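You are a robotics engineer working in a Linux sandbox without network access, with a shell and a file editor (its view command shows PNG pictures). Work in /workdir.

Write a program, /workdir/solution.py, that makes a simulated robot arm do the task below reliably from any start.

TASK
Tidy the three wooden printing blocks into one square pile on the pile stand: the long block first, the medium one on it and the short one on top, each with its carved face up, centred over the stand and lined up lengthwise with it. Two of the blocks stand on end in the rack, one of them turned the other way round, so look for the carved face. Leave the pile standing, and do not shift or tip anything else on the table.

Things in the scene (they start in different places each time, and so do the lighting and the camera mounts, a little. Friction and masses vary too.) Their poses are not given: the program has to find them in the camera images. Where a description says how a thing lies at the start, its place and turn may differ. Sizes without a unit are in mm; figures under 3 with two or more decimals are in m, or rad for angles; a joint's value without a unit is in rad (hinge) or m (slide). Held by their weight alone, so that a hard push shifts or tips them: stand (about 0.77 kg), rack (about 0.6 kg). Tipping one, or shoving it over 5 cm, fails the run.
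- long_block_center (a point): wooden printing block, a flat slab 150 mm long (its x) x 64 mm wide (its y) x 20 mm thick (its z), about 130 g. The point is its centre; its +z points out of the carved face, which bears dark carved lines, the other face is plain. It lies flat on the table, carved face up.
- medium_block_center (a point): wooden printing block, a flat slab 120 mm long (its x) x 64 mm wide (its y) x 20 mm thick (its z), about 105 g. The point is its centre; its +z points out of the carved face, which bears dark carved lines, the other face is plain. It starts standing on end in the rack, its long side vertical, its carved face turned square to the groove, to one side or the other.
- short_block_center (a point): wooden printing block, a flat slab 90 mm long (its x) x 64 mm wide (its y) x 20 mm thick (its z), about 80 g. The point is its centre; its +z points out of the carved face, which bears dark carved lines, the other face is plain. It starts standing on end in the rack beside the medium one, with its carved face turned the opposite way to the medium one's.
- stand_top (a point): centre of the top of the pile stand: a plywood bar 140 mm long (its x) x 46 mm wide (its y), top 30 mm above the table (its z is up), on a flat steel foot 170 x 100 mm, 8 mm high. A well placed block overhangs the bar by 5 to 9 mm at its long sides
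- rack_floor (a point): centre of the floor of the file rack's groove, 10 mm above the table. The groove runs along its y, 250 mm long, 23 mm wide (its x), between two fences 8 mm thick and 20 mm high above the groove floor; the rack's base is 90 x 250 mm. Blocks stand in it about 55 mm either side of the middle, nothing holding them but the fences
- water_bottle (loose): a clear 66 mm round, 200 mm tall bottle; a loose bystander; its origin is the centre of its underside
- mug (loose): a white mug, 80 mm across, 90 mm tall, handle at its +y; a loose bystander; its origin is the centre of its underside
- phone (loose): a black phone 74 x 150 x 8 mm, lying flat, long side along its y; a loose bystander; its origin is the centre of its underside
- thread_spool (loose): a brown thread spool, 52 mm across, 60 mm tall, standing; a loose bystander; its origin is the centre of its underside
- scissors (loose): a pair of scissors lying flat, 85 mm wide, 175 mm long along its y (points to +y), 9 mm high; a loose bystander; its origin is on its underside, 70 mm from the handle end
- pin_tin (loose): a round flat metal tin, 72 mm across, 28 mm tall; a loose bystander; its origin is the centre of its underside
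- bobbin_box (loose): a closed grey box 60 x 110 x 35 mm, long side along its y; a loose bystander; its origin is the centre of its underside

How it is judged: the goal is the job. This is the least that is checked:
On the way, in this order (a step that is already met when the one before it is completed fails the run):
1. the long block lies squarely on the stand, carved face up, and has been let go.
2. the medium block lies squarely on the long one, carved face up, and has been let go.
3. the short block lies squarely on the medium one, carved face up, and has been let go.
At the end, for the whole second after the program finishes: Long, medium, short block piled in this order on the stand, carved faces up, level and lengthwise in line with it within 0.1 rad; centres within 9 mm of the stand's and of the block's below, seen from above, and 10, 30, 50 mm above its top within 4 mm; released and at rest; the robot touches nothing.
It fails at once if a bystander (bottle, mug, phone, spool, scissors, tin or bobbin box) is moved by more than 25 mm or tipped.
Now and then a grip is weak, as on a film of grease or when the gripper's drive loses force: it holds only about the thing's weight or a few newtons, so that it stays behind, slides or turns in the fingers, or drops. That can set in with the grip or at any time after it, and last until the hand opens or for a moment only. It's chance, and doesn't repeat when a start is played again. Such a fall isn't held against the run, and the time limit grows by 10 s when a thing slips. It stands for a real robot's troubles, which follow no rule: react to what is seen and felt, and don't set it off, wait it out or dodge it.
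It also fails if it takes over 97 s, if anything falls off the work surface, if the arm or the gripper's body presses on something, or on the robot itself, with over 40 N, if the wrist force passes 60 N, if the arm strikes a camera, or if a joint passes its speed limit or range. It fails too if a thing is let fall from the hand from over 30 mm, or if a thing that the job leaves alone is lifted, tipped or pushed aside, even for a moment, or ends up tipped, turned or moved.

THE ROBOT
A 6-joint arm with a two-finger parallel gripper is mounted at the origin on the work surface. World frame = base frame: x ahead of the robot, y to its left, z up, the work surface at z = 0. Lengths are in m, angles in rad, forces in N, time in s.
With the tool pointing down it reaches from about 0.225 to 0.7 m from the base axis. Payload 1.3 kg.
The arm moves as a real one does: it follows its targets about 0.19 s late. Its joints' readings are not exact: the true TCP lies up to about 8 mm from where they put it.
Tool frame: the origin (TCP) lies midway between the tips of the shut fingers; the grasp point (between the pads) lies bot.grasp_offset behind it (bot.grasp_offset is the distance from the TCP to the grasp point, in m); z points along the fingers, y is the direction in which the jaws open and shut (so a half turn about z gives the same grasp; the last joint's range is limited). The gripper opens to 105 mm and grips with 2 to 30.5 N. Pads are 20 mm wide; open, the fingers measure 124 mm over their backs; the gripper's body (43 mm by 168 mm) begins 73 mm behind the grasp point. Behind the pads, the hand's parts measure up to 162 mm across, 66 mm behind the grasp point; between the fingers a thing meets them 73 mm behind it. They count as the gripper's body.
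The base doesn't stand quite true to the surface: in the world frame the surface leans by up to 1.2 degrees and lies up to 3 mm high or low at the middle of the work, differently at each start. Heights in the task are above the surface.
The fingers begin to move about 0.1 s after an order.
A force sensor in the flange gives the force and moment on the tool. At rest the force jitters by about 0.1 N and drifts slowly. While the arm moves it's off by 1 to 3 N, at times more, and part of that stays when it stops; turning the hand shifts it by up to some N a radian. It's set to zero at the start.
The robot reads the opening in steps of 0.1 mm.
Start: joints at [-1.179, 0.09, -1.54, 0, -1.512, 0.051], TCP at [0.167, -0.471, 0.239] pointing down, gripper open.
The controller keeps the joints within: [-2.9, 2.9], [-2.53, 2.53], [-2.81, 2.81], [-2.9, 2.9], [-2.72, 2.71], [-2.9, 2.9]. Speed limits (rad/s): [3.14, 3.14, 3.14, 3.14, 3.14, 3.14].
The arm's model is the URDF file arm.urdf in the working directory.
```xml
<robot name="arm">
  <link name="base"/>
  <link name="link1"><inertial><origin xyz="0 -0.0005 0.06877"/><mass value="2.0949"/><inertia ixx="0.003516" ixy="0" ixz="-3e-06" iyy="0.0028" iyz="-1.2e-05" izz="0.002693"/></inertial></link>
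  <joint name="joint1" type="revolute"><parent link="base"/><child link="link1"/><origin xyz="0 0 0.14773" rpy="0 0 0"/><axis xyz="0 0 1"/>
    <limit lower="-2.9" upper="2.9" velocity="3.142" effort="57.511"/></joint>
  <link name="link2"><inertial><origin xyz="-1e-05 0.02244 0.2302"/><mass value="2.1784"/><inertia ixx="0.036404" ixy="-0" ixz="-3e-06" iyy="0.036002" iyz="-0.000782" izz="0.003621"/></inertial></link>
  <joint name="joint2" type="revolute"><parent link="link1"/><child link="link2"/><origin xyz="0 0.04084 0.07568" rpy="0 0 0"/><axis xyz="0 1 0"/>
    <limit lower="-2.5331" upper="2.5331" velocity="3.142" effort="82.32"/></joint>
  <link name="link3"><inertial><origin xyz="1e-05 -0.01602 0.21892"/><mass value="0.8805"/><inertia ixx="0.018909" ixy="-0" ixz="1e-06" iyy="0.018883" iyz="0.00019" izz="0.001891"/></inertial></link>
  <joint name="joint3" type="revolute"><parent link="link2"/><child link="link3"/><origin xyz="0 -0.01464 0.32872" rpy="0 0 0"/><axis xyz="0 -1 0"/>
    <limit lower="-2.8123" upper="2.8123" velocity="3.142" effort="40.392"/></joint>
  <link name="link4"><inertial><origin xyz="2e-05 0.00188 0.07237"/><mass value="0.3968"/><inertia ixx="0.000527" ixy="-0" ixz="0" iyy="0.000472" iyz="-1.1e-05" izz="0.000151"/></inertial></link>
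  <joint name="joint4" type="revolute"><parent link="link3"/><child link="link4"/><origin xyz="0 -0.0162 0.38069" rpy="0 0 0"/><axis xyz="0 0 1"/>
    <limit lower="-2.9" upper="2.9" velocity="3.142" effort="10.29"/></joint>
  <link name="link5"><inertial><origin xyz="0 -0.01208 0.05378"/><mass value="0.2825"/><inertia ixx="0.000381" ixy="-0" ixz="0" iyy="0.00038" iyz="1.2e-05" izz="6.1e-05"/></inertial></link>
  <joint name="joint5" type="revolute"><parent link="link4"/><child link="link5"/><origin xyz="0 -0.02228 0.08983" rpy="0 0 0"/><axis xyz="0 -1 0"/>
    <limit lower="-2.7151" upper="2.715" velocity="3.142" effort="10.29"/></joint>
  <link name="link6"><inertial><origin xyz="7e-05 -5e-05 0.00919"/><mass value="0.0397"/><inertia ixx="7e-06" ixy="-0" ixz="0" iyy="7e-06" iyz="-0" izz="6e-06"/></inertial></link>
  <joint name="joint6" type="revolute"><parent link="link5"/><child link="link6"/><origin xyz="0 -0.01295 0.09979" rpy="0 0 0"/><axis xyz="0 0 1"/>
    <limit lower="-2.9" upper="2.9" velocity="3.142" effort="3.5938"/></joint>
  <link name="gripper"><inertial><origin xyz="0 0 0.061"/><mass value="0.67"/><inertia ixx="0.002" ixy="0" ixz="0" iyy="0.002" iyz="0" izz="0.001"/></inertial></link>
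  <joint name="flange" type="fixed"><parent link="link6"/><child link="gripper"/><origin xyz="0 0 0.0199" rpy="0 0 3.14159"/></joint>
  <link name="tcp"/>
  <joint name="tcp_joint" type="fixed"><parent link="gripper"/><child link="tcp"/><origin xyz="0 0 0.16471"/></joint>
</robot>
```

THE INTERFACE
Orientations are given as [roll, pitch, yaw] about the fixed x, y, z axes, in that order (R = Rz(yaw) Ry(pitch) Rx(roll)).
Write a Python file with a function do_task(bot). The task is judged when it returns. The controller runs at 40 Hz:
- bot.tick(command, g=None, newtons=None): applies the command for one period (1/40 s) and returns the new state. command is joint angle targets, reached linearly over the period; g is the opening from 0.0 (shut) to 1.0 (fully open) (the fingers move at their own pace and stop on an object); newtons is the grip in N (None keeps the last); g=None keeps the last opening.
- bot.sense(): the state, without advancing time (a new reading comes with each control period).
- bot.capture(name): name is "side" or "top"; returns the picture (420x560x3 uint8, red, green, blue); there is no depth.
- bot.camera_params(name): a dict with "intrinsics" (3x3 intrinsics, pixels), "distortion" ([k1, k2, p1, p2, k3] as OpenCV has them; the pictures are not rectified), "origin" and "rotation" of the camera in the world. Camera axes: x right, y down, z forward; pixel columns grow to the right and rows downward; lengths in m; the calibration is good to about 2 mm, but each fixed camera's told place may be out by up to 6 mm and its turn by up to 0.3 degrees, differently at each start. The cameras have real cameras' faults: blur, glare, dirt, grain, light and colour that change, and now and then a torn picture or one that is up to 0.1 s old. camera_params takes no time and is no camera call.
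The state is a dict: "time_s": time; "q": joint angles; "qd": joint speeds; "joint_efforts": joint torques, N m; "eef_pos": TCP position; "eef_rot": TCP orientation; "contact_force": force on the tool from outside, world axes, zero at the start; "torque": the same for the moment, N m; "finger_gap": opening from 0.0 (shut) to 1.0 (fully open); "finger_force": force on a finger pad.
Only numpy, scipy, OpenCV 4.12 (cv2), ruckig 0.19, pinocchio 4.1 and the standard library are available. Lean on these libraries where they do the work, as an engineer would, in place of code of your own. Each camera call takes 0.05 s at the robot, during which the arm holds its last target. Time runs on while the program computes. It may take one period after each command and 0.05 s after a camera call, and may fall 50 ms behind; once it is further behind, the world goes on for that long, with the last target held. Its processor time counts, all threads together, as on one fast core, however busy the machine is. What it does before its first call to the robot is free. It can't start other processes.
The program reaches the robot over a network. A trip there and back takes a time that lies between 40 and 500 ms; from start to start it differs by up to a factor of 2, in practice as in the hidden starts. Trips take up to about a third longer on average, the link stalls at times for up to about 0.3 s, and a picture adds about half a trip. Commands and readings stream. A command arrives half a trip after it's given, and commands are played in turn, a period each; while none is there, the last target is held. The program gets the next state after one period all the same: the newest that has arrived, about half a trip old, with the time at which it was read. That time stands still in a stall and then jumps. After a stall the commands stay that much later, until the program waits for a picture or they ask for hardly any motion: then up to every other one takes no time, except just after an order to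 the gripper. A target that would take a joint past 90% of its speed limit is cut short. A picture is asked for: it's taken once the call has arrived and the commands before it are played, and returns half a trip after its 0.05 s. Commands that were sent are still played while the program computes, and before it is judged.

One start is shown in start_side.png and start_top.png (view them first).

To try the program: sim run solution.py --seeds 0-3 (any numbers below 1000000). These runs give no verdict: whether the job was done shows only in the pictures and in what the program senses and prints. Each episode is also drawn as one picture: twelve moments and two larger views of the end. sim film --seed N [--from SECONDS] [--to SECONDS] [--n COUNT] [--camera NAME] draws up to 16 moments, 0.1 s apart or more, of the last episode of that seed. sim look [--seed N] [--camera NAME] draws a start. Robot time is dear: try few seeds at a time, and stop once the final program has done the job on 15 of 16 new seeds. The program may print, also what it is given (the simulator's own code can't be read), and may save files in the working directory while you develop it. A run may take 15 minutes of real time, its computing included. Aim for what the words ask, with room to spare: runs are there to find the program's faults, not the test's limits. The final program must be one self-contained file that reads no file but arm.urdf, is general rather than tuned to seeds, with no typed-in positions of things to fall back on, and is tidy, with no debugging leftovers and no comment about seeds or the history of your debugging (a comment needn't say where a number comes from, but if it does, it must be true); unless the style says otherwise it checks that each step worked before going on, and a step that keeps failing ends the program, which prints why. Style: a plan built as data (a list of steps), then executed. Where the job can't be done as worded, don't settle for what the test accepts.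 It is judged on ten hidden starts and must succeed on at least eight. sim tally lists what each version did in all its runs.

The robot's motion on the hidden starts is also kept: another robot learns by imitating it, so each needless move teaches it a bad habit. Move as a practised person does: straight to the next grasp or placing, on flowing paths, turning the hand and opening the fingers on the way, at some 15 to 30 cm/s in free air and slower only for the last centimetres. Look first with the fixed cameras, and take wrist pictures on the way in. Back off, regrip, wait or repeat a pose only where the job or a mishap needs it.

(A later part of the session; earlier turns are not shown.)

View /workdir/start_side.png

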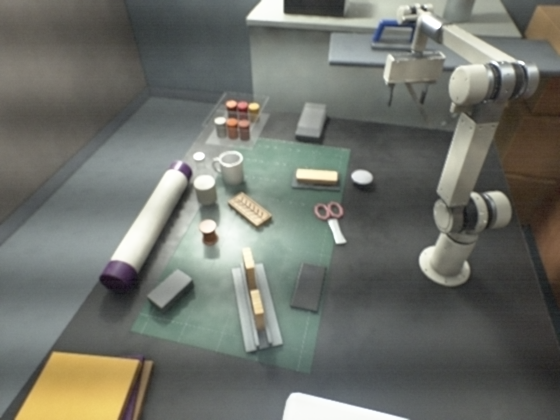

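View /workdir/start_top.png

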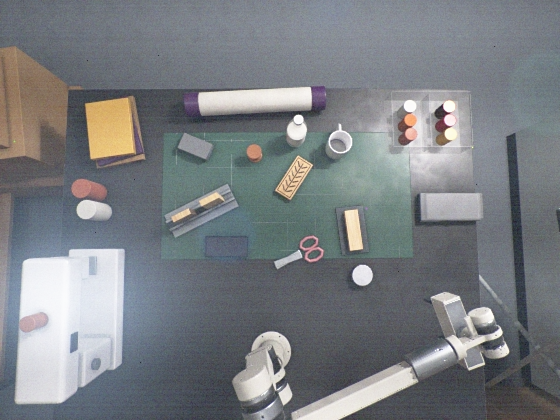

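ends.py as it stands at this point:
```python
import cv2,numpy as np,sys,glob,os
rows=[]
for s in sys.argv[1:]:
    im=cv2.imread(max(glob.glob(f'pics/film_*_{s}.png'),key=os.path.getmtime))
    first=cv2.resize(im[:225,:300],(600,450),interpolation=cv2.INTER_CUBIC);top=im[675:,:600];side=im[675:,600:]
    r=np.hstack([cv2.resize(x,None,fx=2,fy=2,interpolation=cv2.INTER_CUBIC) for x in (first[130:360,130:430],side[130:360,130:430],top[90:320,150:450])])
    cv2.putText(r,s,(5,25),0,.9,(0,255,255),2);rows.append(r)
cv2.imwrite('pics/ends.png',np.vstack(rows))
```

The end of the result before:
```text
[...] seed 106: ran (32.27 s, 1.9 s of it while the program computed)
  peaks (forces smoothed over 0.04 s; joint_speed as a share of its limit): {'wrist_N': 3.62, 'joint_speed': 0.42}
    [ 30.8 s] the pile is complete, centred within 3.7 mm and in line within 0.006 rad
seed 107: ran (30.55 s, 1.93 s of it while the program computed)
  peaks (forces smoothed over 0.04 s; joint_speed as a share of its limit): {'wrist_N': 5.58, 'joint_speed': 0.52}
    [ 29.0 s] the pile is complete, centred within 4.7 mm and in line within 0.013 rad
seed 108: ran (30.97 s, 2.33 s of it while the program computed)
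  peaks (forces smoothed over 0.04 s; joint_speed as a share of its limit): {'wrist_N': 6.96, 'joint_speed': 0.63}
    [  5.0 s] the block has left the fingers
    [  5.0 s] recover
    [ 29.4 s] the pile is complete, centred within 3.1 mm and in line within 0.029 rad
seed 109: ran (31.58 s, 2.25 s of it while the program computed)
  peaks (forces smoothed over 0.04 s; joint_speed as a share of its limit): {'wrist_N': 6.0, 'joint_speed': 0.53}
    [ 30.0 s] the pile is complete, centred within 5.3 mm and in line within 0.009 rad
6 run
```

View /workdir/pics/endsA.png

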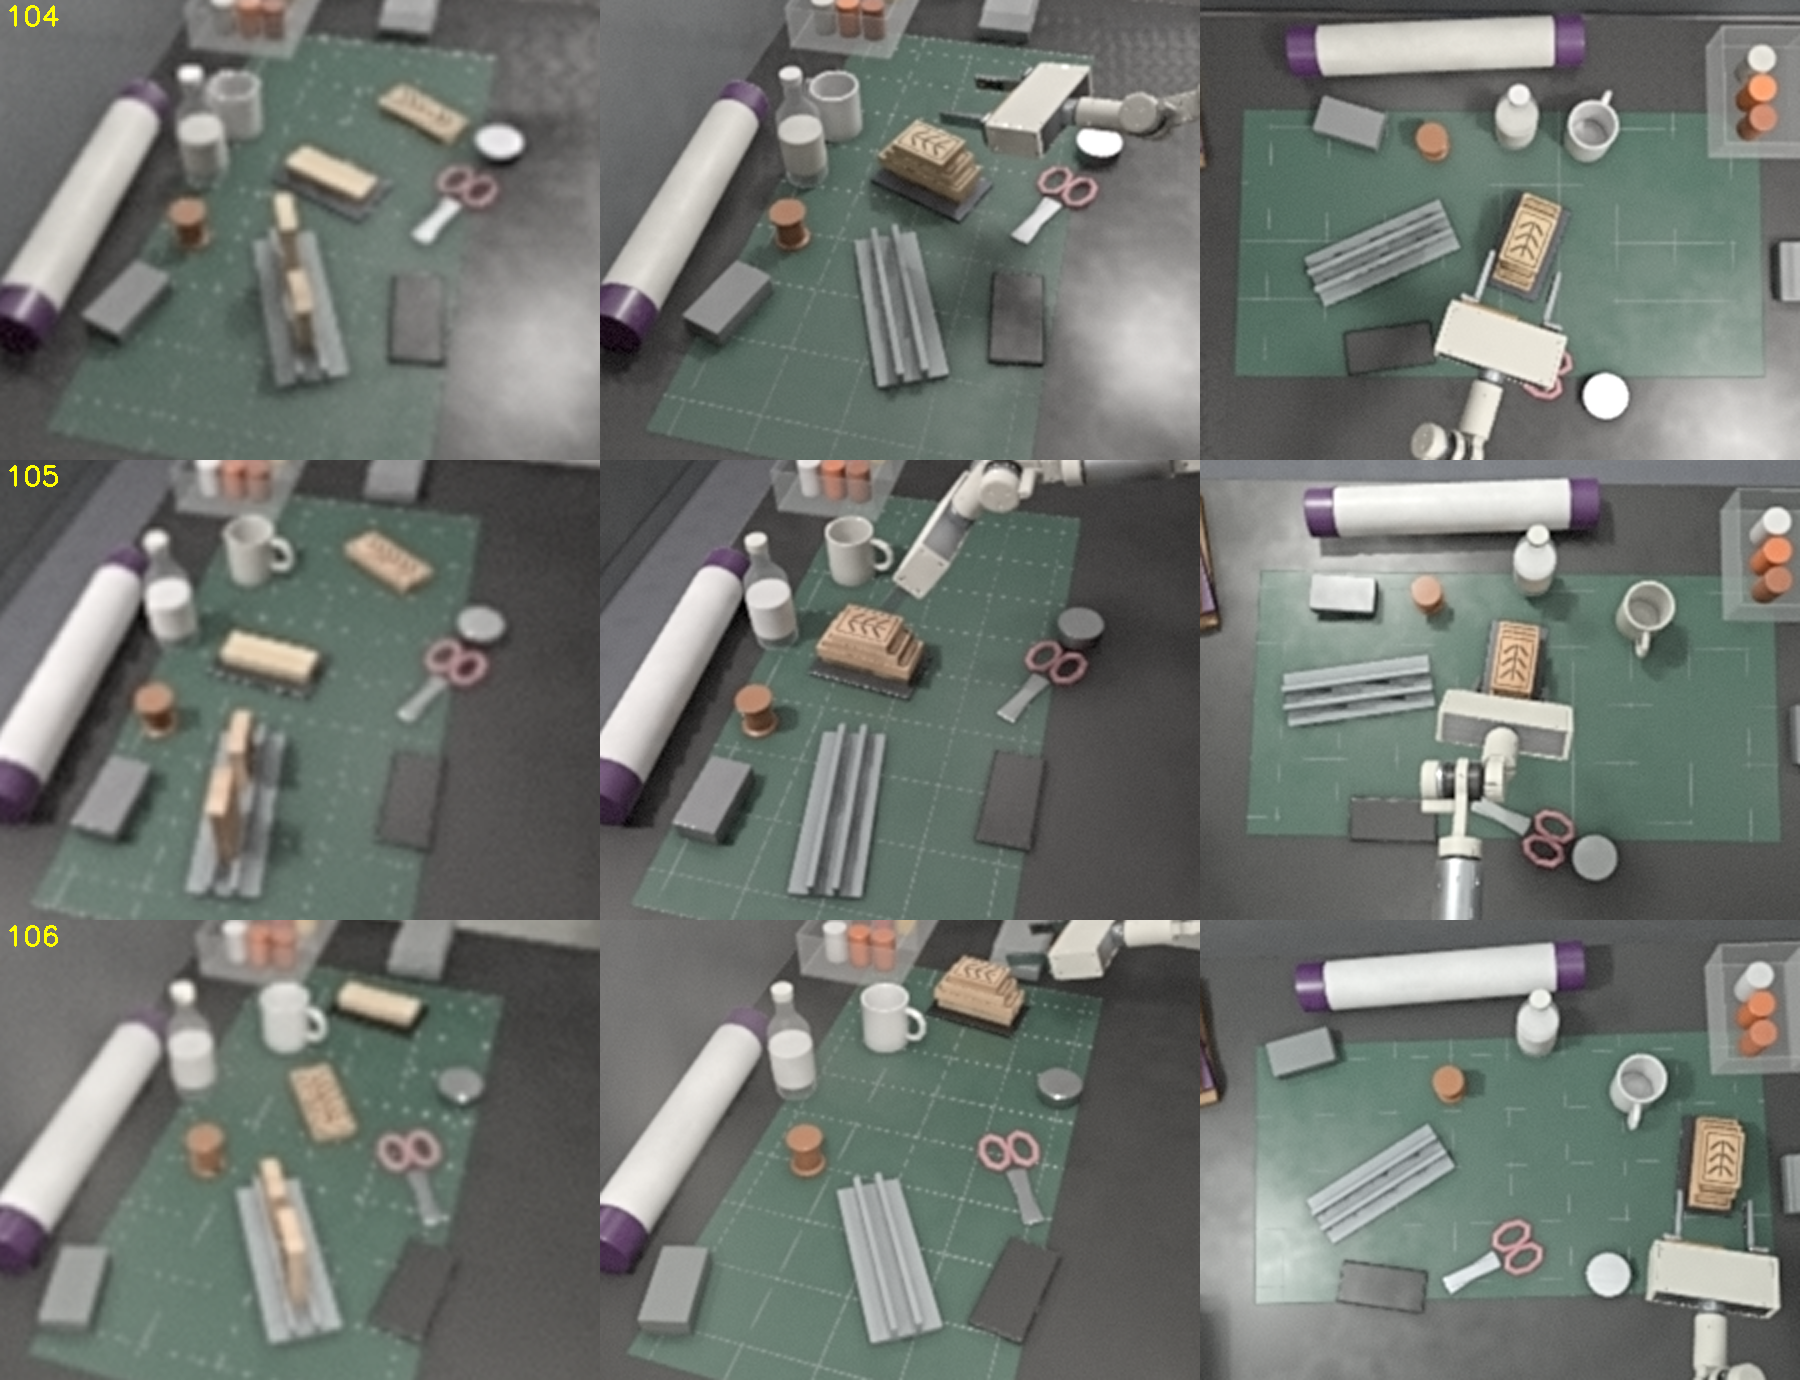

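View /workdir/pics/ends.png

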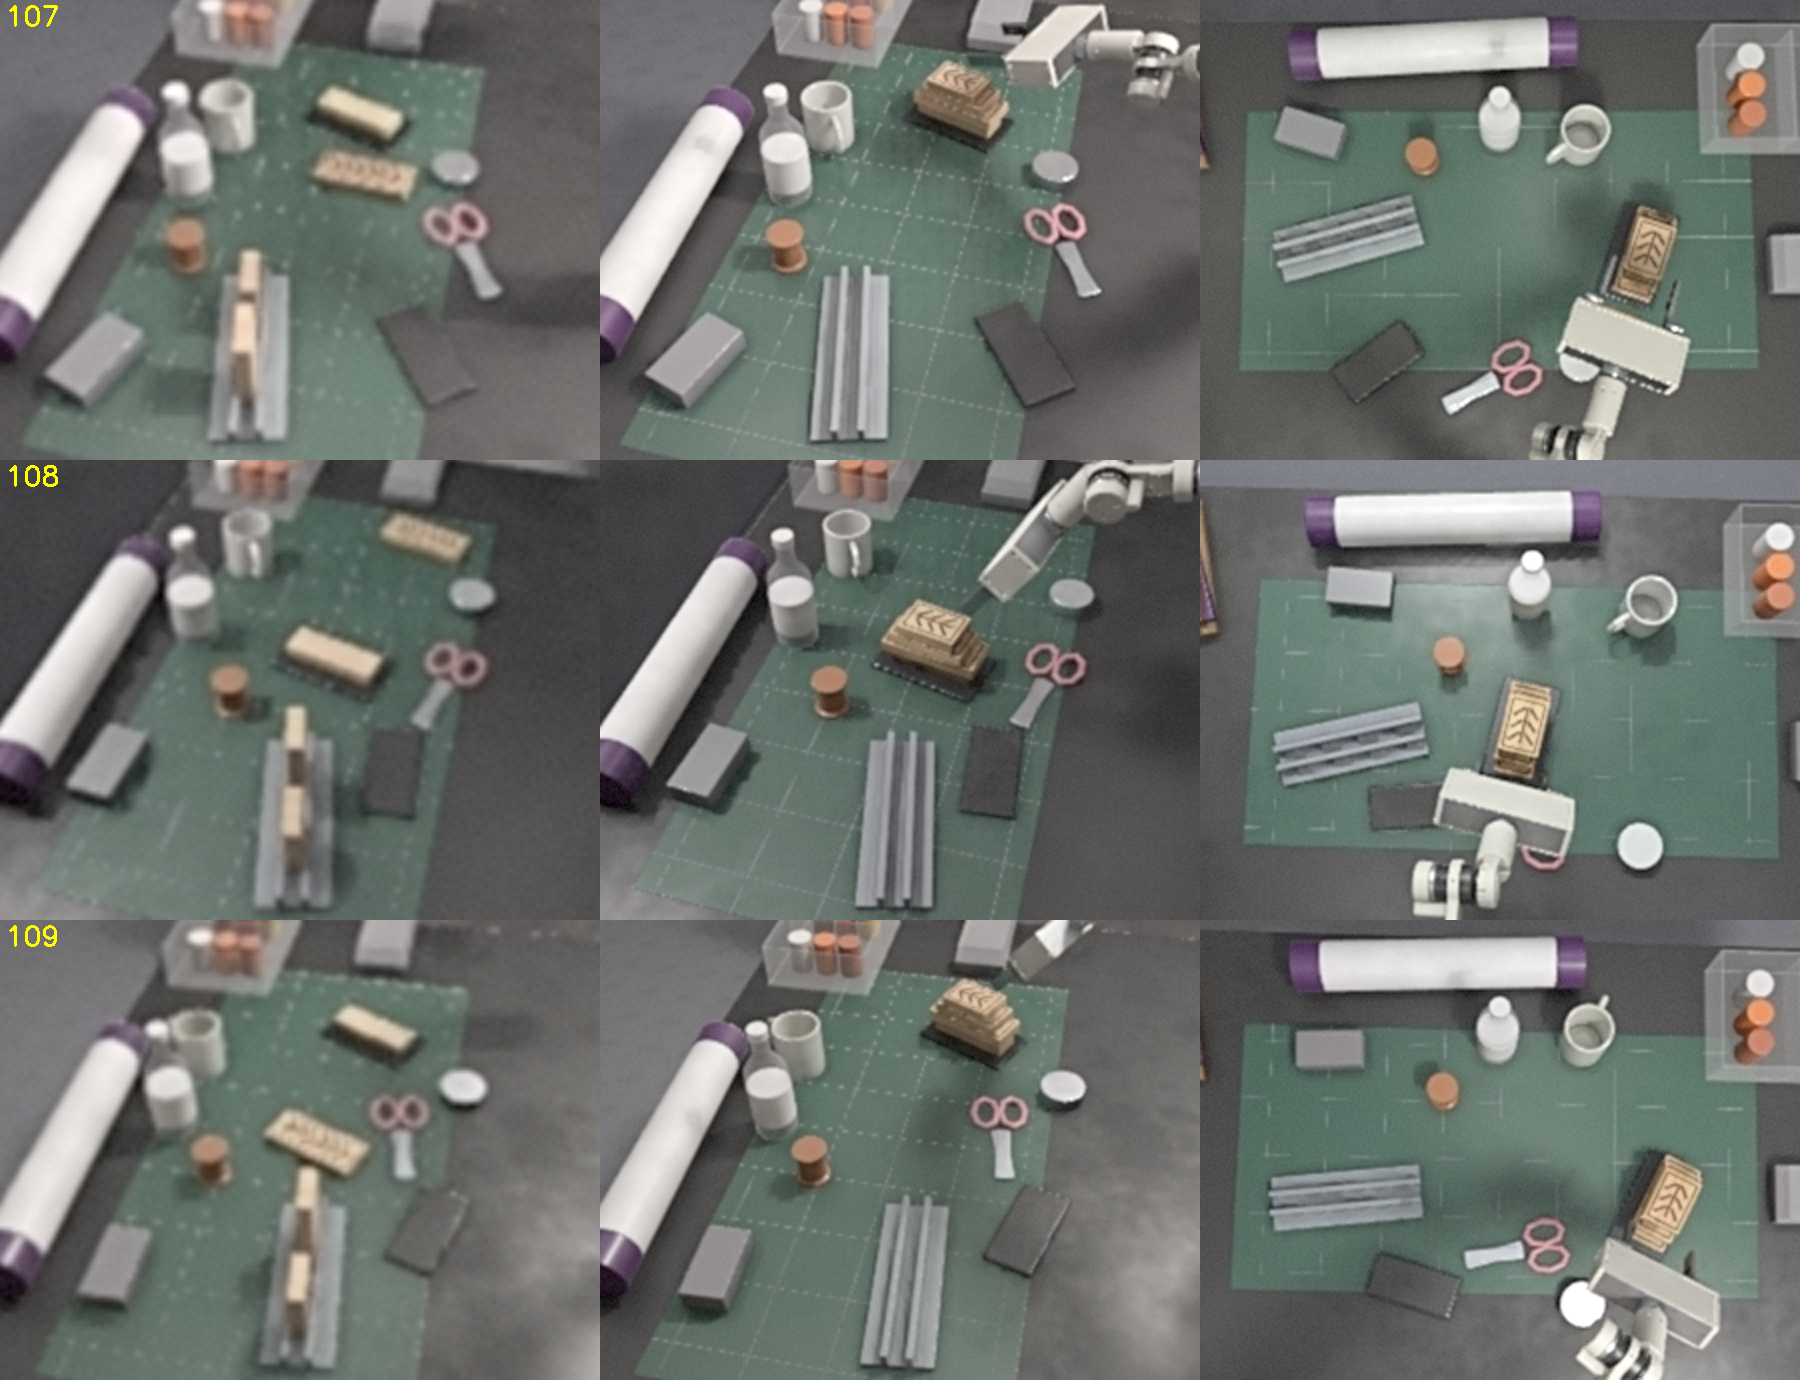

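```bash
cd /workdir; sim run solution.py --seeds 110-115 2>&1 | tee -a final.log | grep -vE "(pick|place) the .*\(pile|printed|drawn|finish"; python ends.py 110 111 112; cp pics/ends.png pics/endsA.png; python ends.py 113 114 115
```

View /workdir/pics/endsA.png

View /workdir/pics/ends.png

```text
seed 110: ran (27.07 s, 1.82 s of it while the program computed)
  peaks (forces smoothed over 0.04 s; joint_speed as a share of its limit): {'wrist_N': 8.24, 'joint_speed': 0.6}
    [ 25.6 s] the pile is complete, centred within 1.9 mm and in line within 0.002 rad
seed 111: ran (26.74 s, 1.82 s of it while the program computed)
  peaks (forces smoothed over 0.04 s; joint_speed as a share of its limit): {'wrist_N': 6.29, 'joint_speed': 0.57}
    [ 25.3 s] the pile is complete, centred within 3.0 mm and in line within 0.012 rad
seed 112: ran (27.41 s, 1.65 s of it while the program computed)
  peaks (forces smoothed over 0.04 s; joint_speed as a share of its limit): {'wrist_N': 7.05, 'joint_speed': 0.54}
    [ 25.9 s] the pile is complete, centred within 3.0 mm and in line within 0.004 rad
seed 113: ran (28.2 s, 1.81 s of it while the program computed)
  peaks (forces smoothed over 0.04 s; joint_speed as a share of its limit): {'wrist_N': 6.85, 'joint_speed': 0.54}
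    [ 26.7 s] the pile is complete, centred within 2.2 mm and in line within 0.010 rad
seed 114: ran (29.46 s, 1.58 s of it while the program computed)
  peaks (forces smoothed over 0.04 s; joint_speed as a share of its limit): {'wrist_N': 5.64, 'joint_speed': 0.39}
    [ 27.9 s] the pile is complete, centred within 4.5 mm and in line within 0.006 rad
seed 115: ran (32.48 s, 1.75 s of it while the program computed)
  peaks (forces smoothed over 0.04 s; joint_speed as a share of its limit): {'wrist_N': 4.39, 'joint_speed': 0.42}
    [ 31.0 s] the pile is complete, centred within 2.4 mm and in line within 0.007 rad
6 run
```

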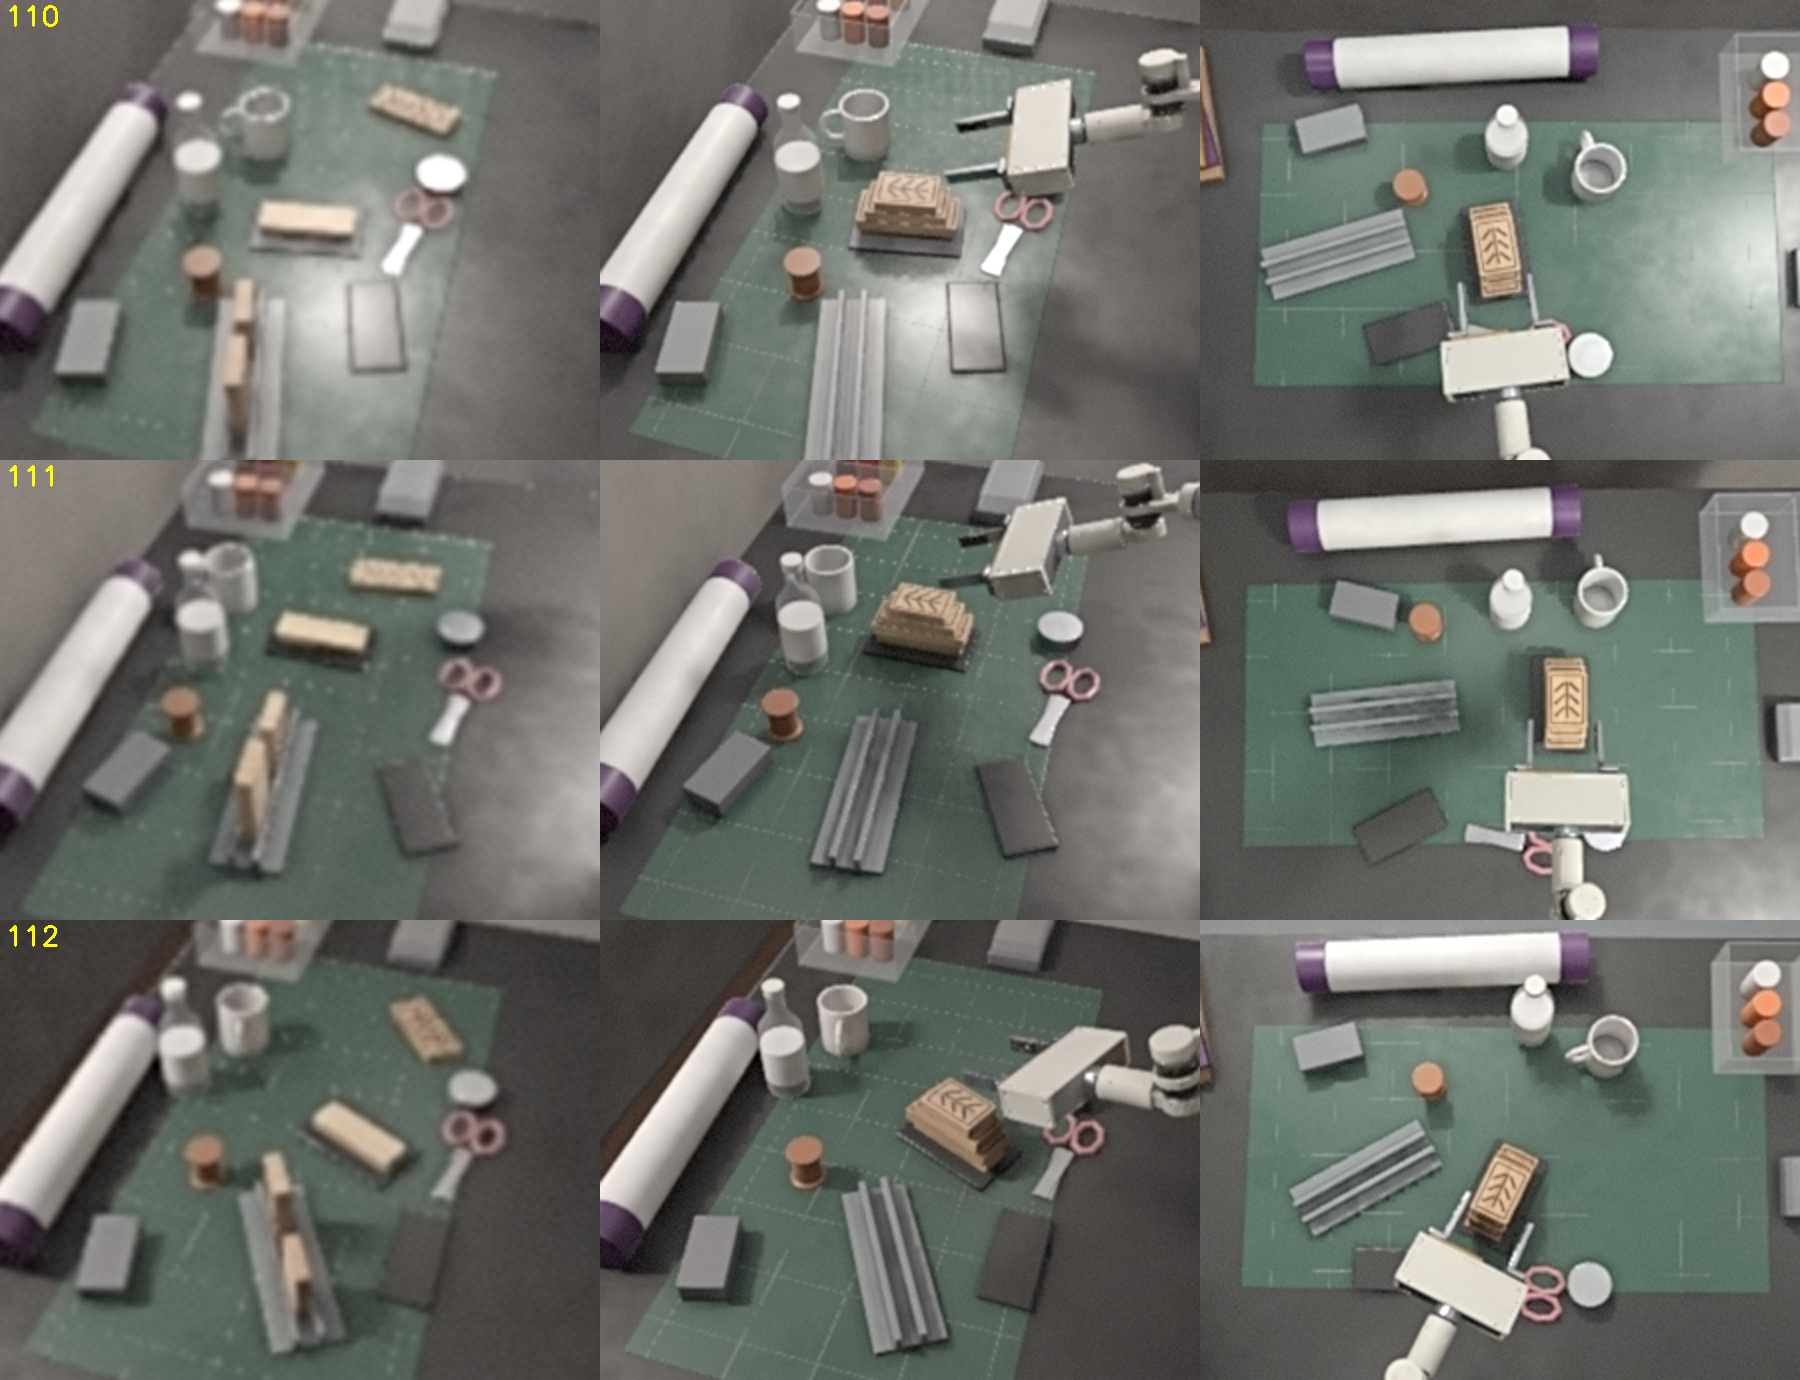

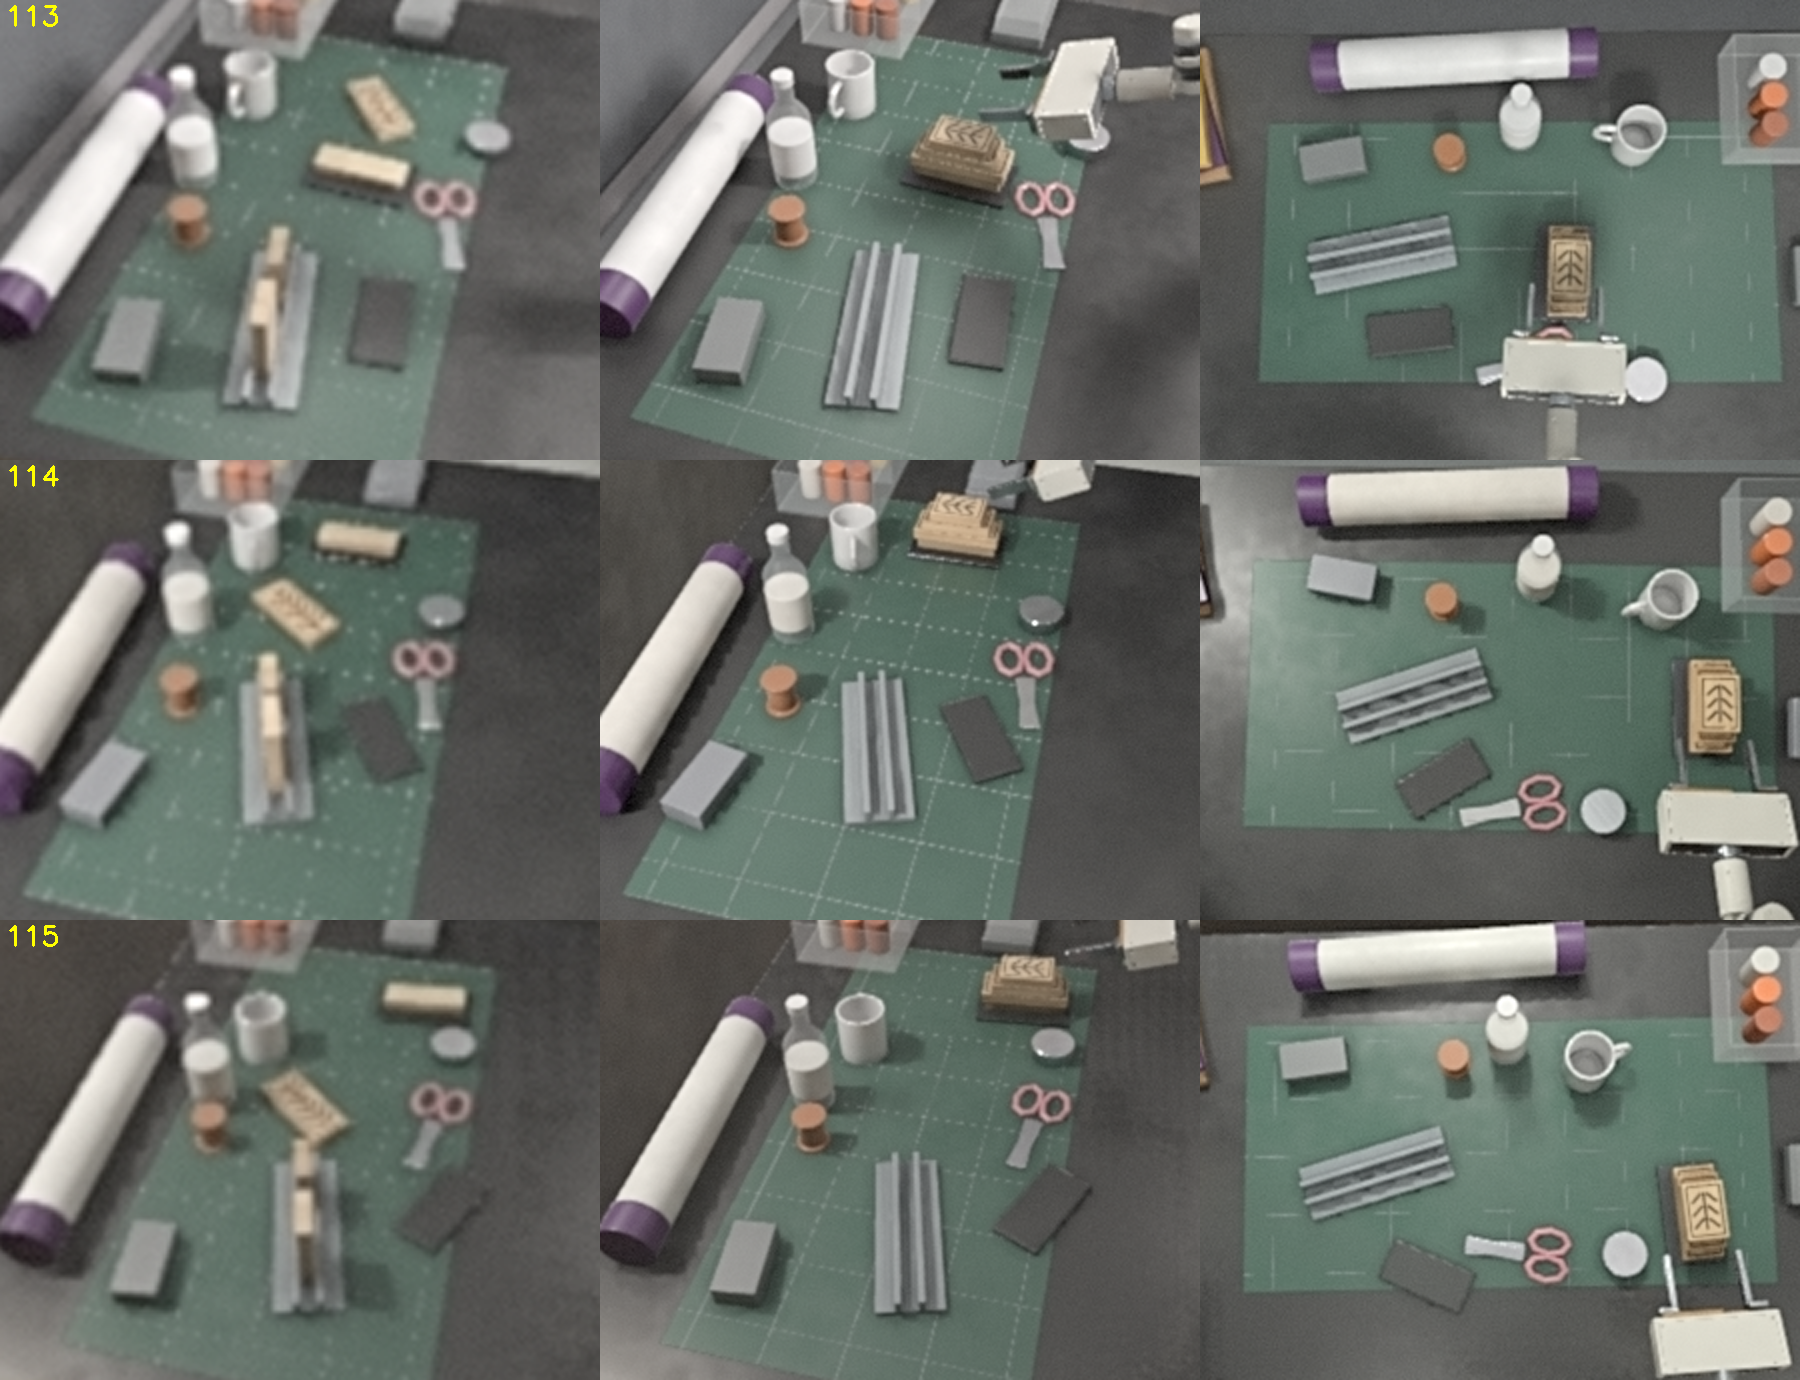

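```bash
cd /workdir; md5sum solution.py; sim tally | tail -30; grep -nE "trace|DBG|seed|pickle|open\(|print\(" solution.py; grep -B2 -A3 "left the" final.log; grep -cE "weak|shifted|plain face|ran into" final.log
```

```text
dceee3babf7da027771954127af624ec  solution.py
versions 1-3: 17 runs
version 4, dev.py: 2 runs, on seeds 0-1; peak wrist force 8 N, highest fall 0 mm, largest shift of a thing to be left alone 4 mm
version 5, dev.py: 2 runs, on seeds 0-1; peak wrist force 9 N, highest fall 0 mm, largest shift of a thing to be left alone 5 mm
version 6, dev.py: 4 runs, on seeds 4,8-9,11; peak wrist force 6 N, highest fall 0 mm, largest shift of a thing to be left alone 7 mm
version 7, dev.py: 4 runs, on seeds 2-3,5-6; peak wrist force 27 N, highest fall 52 mm, largest shift of a thing to be left alone 26 mm
version 8, probe3.py: 24 runs, on seeds 12-35; peak wrist force 0 N, highest fall 0 mm, largest shift of a thing to be left alone 0 mm
version 9, dev.py: 1 runs, on seeds 12; peak wrist force 5 N, highest fall 0 mm, largest shift of a thing to be left alone 2 mm
version 10, dev.py: 3 runs, on seeds 2-3,13; peak wrist force 7 N, highest fall 60 mm, largest shift of a thing to be left alone 3 mm
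version 11, dev.py: 6 runs, on seeds 16-17,32-35; peak wrist force 7 N, highest fall 0 mm, largest shift of a thing to be left alone 5 mm
version 12, dev.py: 3 runs, on seeds 3,40-41; peak wrist force 21 N, highest fall 50 mm, largest shift of a thing to be left alone 20 mm
version 13, dev.py: 1 runs, on seeds 41; peak wrist force 60 N, highest fall 38 mm, largest shift of a thing to be left alone 3 mm
version 14, dev.py: 1 runs, on seeds 41; peak wrist force 7 N, highest fall 32 mm, largest shift of a thing to be left alone 12 mm
version 15, solution.py as it stands: 16 runs, on seeds 100-115; peak wrist force 8 N, highest fall 0 mm, largest shift of a thing to be left alone 5 mm
1409:        print(f"[{self.robot.state['time_s']:5.1f} s] {text}")
    [  0.9 s] pick the long block (pile)
    [  4.9 s] place the long block (pile)
    [  6.0 s] the block has left the fingers
    [  6.0 s] recover
    [  6.4 s] pick the long block (pile)
    [  8.4 s] place the long block (pile)
--
    [  0.9 s] pick the long block (pile)
    [  3.9 s] place the long block (pile)
    [  5.0 s] the block has left the fingers
    [  5.0 s] recover
    [  5.3 s] pick the long block (pile)
    [  7.6 s] place the long block (pile)
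0
```

```bash
cd /workdir; export OMP_NUM_THREADS=1; sim tally --help | head; cat > t_shift.py <<'E'
import pickle,glob,os
exec(open('solution.py').read())
np.set_printoptions(precision=1,suppress=True,linewidth=200)
for f in sorted(glob.glob('runs/r_*.pkl'),key=os.path.getmtime)[-22:]:
    d=pickle.load(open(f,'rb'))
    if 'kept' not in d or len(d['kept'])<3: continue
    K=d['kept'][1:];print(f,len(K))
    for n in('rack','stand'):
        T0=pin.SE3(K[0]['frames'][n][1])
        print('  ',n,' | '.join('%.0f:%s'%(k['t'],(pin.log6(T0.actInv(pin.SE3(k['frames'][n][1]))).vector[[0,1,5]]*1e3).round().astype(int)) for k in K[1:12]))
E
python t_shift.py
```

```text
usage: sim tally [-h] [program]

positional arguments:
  program

options:
  -h, --help  show this help message and exit
runs/r_219028510.pkl 10
   rack 6:[ 1 -1 -1] | 8:[ 1 -2 -1] | 10:[ 1 -2 -1] | 13:[ 2 -2 -1] | 15:[ 3 -1 -5] | 18:[  4  -1 -10] | 21:[  3  -2 -12] | 23:[  4  -2 -11] | 24:[  4  -2 -11]
   stand 6:[1 0 1] | 8:[ 2 -1  2] | 10:[2 0 2] | 13:[2 0 2] | 15:[2 0 2] | 18:[2 0 2] | 21:[2 0 1] | 23:[ 2  0 -1] | 24:[ 2 -1 -1]
runs/r_219029901.pkl 10
   rack 7:[ 0 -1  0] | 9:[ 0 -1  0] | 12:[ 0 -1  1] | 15:[ 0 -1  1] | 17:[ 1 -1  3] | 20:[ 1 -1  4] | 22:[ 1 -1  5] | 25:[ 1 -1  4] | 26:[1 0 4]
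   stand 7:[ 1 -1  8] | 9:[ 1 -1  9] | 12:[ 1 -1 10] | 15:[ 2 -1 10] | 17:[1 0 7] | 20:[ 1 -1  6] | 22:[ 1 -1  8] | 25:[1 0 5] | 26:[1 0 4]
runs/r_219031117.pkl 10
   rack 7:[3 0 1] | 9:[3 0 2] | 13:[3 0 1] | 16:[4 1 2] | 18:[ 6  1 -4] | 21:[  7   1 -12] | 25:[  8   1 -16] | 27:[  8   1 -17] | 28:[  8   2 -18]
   stand 7:[-3  0  4] | 9:[-3  1  6] | 13:[-3  1  5] | 16:[-4  1  6] | 18:[-4  1  7] | 21:[-4  1  8] | 25:[-5  1 10] | 27:[-5  2 10] | 28:[-4  2 12]
runs/r_219032722.pkl 10
   rack 6:[-1 -1 -1] | 8:[-1 -2 -1] | 11:[-1 -2 -1] | 14:[-1 -1 -1] | 16:[-2 -1 -1] | 19:[-2 -1 -1] | 22:[-2 -1  0] | 23:[-2 -1 -1] | 25:[-1 -1 -1]
   stand 6:[ 0 -1 -7] | 8:[ 1 -2 -9] | 11:[  1  -2 -10] | 14:[ 1 -2 -9] | 16:[ 0 -3 -9] | 19:[ 0 -3 -6] | 22:[ 1 -4 -4] | 23:[ 0 -4 -4] | 25:[ 0 -4 -3]
runs/r_219287269.pkl 13
   rack 7:[ 0 -1  0] | 9:[ 0 -1 -1] | 12:[ 0 -1  0] | 15:[ 0 -1 -1] | 17:[ 1 -1 -5] | 20:[ 1 -1 -8] | 23:[ 1 -1 -8] | 25:[ 1 -2 -7] | 26:[ 1 -1 -7] | 28:[ 1 -1 -7] | 29:[ 1 -1 -7]
   stand 7:[0 1 0] | 9:[0 1 0] | 12:[0 1 1] | 15:[-1  1  3] | 17:[-1  1  4] | 20:[-1  1  5] | 23:[-1  2  6] | 25:[-1  3 12] | 26:[-1  3 13] | 28:[-2  3 13] | 29:[-2  3 13]
runs/r_219289226.pkl 12
   rack 7:[ 1 -1  0] | 10:[ 1 -1  0] | 14:[ 1 -1  0] | 17:[ 2 -1  1] | 19:[ 2 -1  1] | 23:[ 2 -1  0] | 26:[ 1 -1  0] | 28:[ 2 -1  2] | 30:[ 2 -1  2] | 33:[ 2 -1  2] | 34:[ 2 -1  2]
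   stand 7:[ 1  0 -2] | 10:[ 1 -1 -2] | 14:[ 2 -1 -2] | 17:[ 2 -1 -1] | 19:[ 2 -1 -1] | 23:[ 2 -1 -2] | 26:[ 1 -1 -2] | 28:[ 1 -2 -7] | 30:[ 2 -1 -5] | 33:[ 2 -1 -5] | 34:[ 2 -1 -5]
runs/r_219300499.pkl 25
   rack 6:[ 1 -1  0] | 8:[ 1 -1  0] | 11:[ 1 -1  0] | 14:[1 0 0] | 16:[2 0 0] | 19:[3 0 0] | 21:[3 0 0] | 23:[3 0 0] | 26:[3 0 0] | 29:[3 0 0] | 31:[3 0 2]
   stand 6:[1 0 2] | 8:[1 0 0] | 11:[2 0 1] | 14:[ 2  0 -1] | 16:[ 3 -1 -3] | 19:[  4   1 -11] | 21:[  4   1 -12] | 23:[  4   1 -12] | 26:[  4   1 -12] | 29:[  4   0 -15] | 31:[  4   0 -14]
runs/r_219322695.pkl 29
   rack 6:[ 2 -1  1] | 8:[ 2 -1  2] | 11:[3 0 4] | 14:[3 0 3] | 16:[4 0 3] | 19:[4 0 4] | 21:[4 0 4] | 23:[4 1 2] | 25:[5 1 1] | 25:[5 1 0] | 27:[ 5  1 -1]
   stand 6:[2 0 1] | 8:[2 0 2] | 11:[3 1 2] | 14:[3 1 2] | 16:[4 1 3] | 19:[4 1 3] | 21:[4 1 3] | 23:[4 1 4] | 25:[4 1 6] | 25:[4 1 7] | 27:[4 0 1]
runs/r_219851282.pkl 18
   rack 7:[ 0 -1  0] | 9:[ 1 -1  0] | 12:[ 1 -1  0] | 16:[ 1 -1  0] | 18:[ 2 -1 -2] | 20:[ 2 -1 -3] | 23:[ 2 -1 -4] | 25:[ 2 -1 -5] | 28:[ 2 -1 -5] | 31:[ 2 -1 -5] | 35:[ 3 -1 -5]
   stand 7:[-1  1  2] | 9:[-1  1  4] | 12:[-1  1  4] | 16:[-2  1  6] | 18:[-1  0  6] | 20:[-2  1  6] | 23:[-2  1  6] | 25:[-2  1  7] | 28:[-2  0  8] | 31:[-2  0  7] | 35:[-2  0  7]
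runs/r_219870604.pkl 5
   rack 7:[ 0 -1  0] | 9:[ 0 -1 -1] | 12:[ 0 -1 -1] | 15:[ 0 -1 -1]
   stand 7:[0 1 2] | 9:[0 1 1] | 12:[0 1 2] | 15:[-1  1  4]
runs/r_219886577.pkl 12
   rack 7:[2 0 0] | 9:[ 4 -1  0] | 11:[ 4 -1  0] | 14:[5 0 0] | 16:[6 0 3] | 19:[6 0 5] | 21:[6 0 5] | 23:[7 0 2] | 25:[7 0 2] | 27:[7 0 2] | 29:[7 0 2]
   stand 7:[2 0 1] | 9:[4 0 2] | 11:[4 0 2] | 14:[5 1 4] | 16:[5 1 3] | 19:[5 1 4] | 21:[5 1 6] | 23:[ 5  1 15] | 25:[ 5  0 11] | 27:[ 5  1 11] | 29:[ 5  1 11]
runs/r_219898784.pkl 18
   rack 6:[ 1 -1  0] | 8:[ 1 -1  0] | 11:[ 1 -1  0] | 15:[ 2 -1  0] | 18:[ 3  0 -6] | 20:[ 3  0 -6] | 22:[ 3  0 -6] | 24:[ 3  0 -6] | 25:[ 3  0 -6] | 27:[ 3 -1 -6] | 30:[ 4 -1 -6]
   stand 6:[ 1  0 -2] | 8:[ 2  0 -2] | 11:[2 0 0] | 15:[3 1 0] | 18:[ 3  3 12] | 20:[ 5  4 13] | 22:[ 5  4 15] | 24:[ 5  4 15] | 25:[ 5  4 16] | 27:[ 5  3 11] | 30:[6 1 8]
runs/r_220188013.pkl 10
   rack 6:[0 1 1] | 8:[0 1 1] | 11:[0 1 1] | 14:[0 1 2] | 16:[ 1  2 -1] | 20:[ 2  2 -5] | 22:[ 2  2 -7] | 24:[ 2  2 -7] | 26:[ 2  2 -8]
   stand 6:[0 0 0] | 8:[0 0 1] | 11:[0 0 3] | 14:[0 1 3] | 16:[-1  1  5] | 20:[-1  1  5] | 22:[-1  1  4] | 24:[-1  1  6] | 26:[-1  1  5]
runs/r_220188132.pkl 10
   rack 7:[1 0 0] | 9:[1 0 0] | 13:[1 0 0] | 16:[1 0 0] | 19:[ 2  1 -3] | 23:[ 2  0 -5] | 26:[ 2  1 -6] | 28:[ 2  1 -6] | 30:[ 2  1 -7]
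   stand 7:[ 0  1 -2] | 9:[ 0  1 -1] | 13:[1 1 0] | 16:[1 2 3] | 19:[0 3 2] | 23:[1 2 4] | 26:[0 2 7] | 28:[0 3 7] | 30:[0 3 7]
runs/r_220188585.pkl 10
   rack 7:[1 0 0] | 9:[1 0 0] | 13:[1 0 0] | 18:[2 1 0] | 20:[3 1 5] | 23:[ 4  1 10] | 27:[ 4  1 13] | 29:[ 4  1 15] | 31:[ 4  1 15]
   stand 7:[1 1 0] | 9:[1 1 3] | 13:[1 1 3] | 18:[1 1 4] | 20:[0 2 5] | 23:[0 1 5] | 27:[0 1 7] | 29:[0 1 7] | 31:[0 1 7]
runs/r_220192883.pkl 10
   rack 7:[ 0 -1  0] | 9:[ 0 -2  0] | 13:[ 0 -2 -1] | 16:[ 1 -2  0] | 18:[ 1 -2 -6] | 22:[ 1 -2 -9] | 26:[  1  -3 -11] | 28:[  1  -3 -12] | 30:[  1  -2 -12]
   stand 7:[0 0 0] | 9:[ 1 -1  0] | 13:[ 1 -1  0] | 16:[ 2 -1 -1] | 18:[ 2 -1  0] | 22:[ 2 -1  2] | 26:[ 3 -3  1] | 28:[ 3 -2  2] | 30:[ 3 -3  3]
runs/r_220226178.pkl 10
   rack 7:[-2  0  0] | 9:[-1 -1  0] | 12:[-1 -1 -1] | 15:[-1 -1  0] | 17:[ 1 -1 -3] | 20:[ 1 -1 -6] | 23:[ 2 -1 -8] | 25:[  2  -1 -10] | 26:[  2  -1 -10]
   stand 7:[-1 -1  2] | 9:[ 0 -1  3] | 12:[ 0 -1  3] | 15:[ 1 -1  5] | 17:[ 1 -1  5] | 20:[ 1 -1  7] | 23:[ 1 -2  9] | 25:[ 1 -2  9] | 26:[ 1 -1  8]
runs/r_220231016.pkl 10
   rack 7:[ 0 -1  0] | 10:[ 0 -1 -1] | 14:[ 0  0 -1] | 17:[ 0 -1 -1] | 19:[ 2  0 -5] | 23:[ 2  0 -9] | 27:[  2   0 -10] | 29:[  2   0 -11] | 31:[  2   0 -11]
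   stand 7:[ 0  1 -4] | 10:[ 0  0 -5] | 14:[ 0  0 -5] | 17:[-1  0 -5] | 19:[ 0 -1 -7] | 23:[ 0 -1 -9] | 27:[-1 -1 -9] | 29:[ 0 -1 -8] | 31:[ 0 -1 -8]
runs/r_220383663.pkl 12
   rack 7:[ 0 -1  0] | 9:[ 0 -1 -1] | 12:[ 0 -1 -1] | 15:[ 0 -1 -1] | 17:[ 1 -1 -4] | 20:[ 1 -1 -6] | 23:[ 1 -1 -7] | 25:[ 1 -1 -6] | 28:[ 1 -1 -6] | 30:[ 1 -1 -6] | 32:[ 1 -1 -6]
   stand 7:[0 1 1] | 9:[0 1 1] | 12:[0 1 2] | 15:[-1  1  3] | 17:[-1  1  5] | 20:[-1  1  5] | 23:[-1  2  5] | 25:[-1  1  2] | 28:[-1  1 -1] | 30:[-1  1 -2] | 32:[-1  1 -3]
runs/r_220389978.pkl 11
   rack 7:[-2  1  0] | 9:[-1  1  0] | 13:[-2  1  0] | 15:[-2  1  0] | 18:[ 1  2 -1] | 23:[ 1  3 -1] | 25:[ 1  2 -1] | 27:[ 1  2 -1] | 29:[ 1  2 -1] | 31:[ 0  2 -1]
   stand 7:[2 0 0] | 9:[ 2 -1  1] | 13:[ 2 -1  3] | 15:[ 2 -1  4] | 18:[2 0 3] | 23:[ 1 -1  5] | 25:[ 1 -1  5] | 27:[ 2 -1  5] | 29:[2 0 6] | 31:[2 0 5]
runs/r_220390341.pkl 12
   rack 7:[-1 -1 -1] | 9:[-1 -1 -1] | 12:[-1 -1 -1] | 16:[-1 -1  0] | 18:[ 0 -1 -3] | 22:[ 0 -1 -5] | 24:[ 0 -1 -6] | 26:[ 0 -1 -5] | 29:[ 0 -1 -5] | 31:[ 0 -1 -5] | 33:[ 0 -1 -5]
   stand 7:[ 0 -1 -3] | 9:[ 0 -1 -3] | 12:[ 0 -1 -3] | 16:[ 0 -1 -2] | 18:[-1 -1 -1] | 22:[-1 -1 -1] | 24:[ 0 -2 -2] | 26:[ -1  -3 -10] | 29:[ -1  -3 -14] | 31:[ -1  -3 -16] | 33:[  0  -3 -18]
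runs/r_220985321.pkl 15
   rack 7:[-2  1  0] | 10:[-1  1  0] | 13:[-2  1  0] | 16:[-2  1  0] | 20:[0 3 6] | 24:[-1  2  5] | 26:[0 2 6] | 30:[0 2 6] | 33:[0 2 6] | 35:[-1  2  6] | 38:[-1  2  6]
   stand 7:[2 0 1] | 10:[ 2 -1  1] | 13:[ 2 -1  3] | 16:[ 2 -1  4] | 20:[ 2 -1  2] | 24:[2 0 3] | 26:[2 0 3] | 30:[ 2 -1  3] | 33:[ 2 -1  4] | 35:[2 0 4] | 38:[2 0 4]
```

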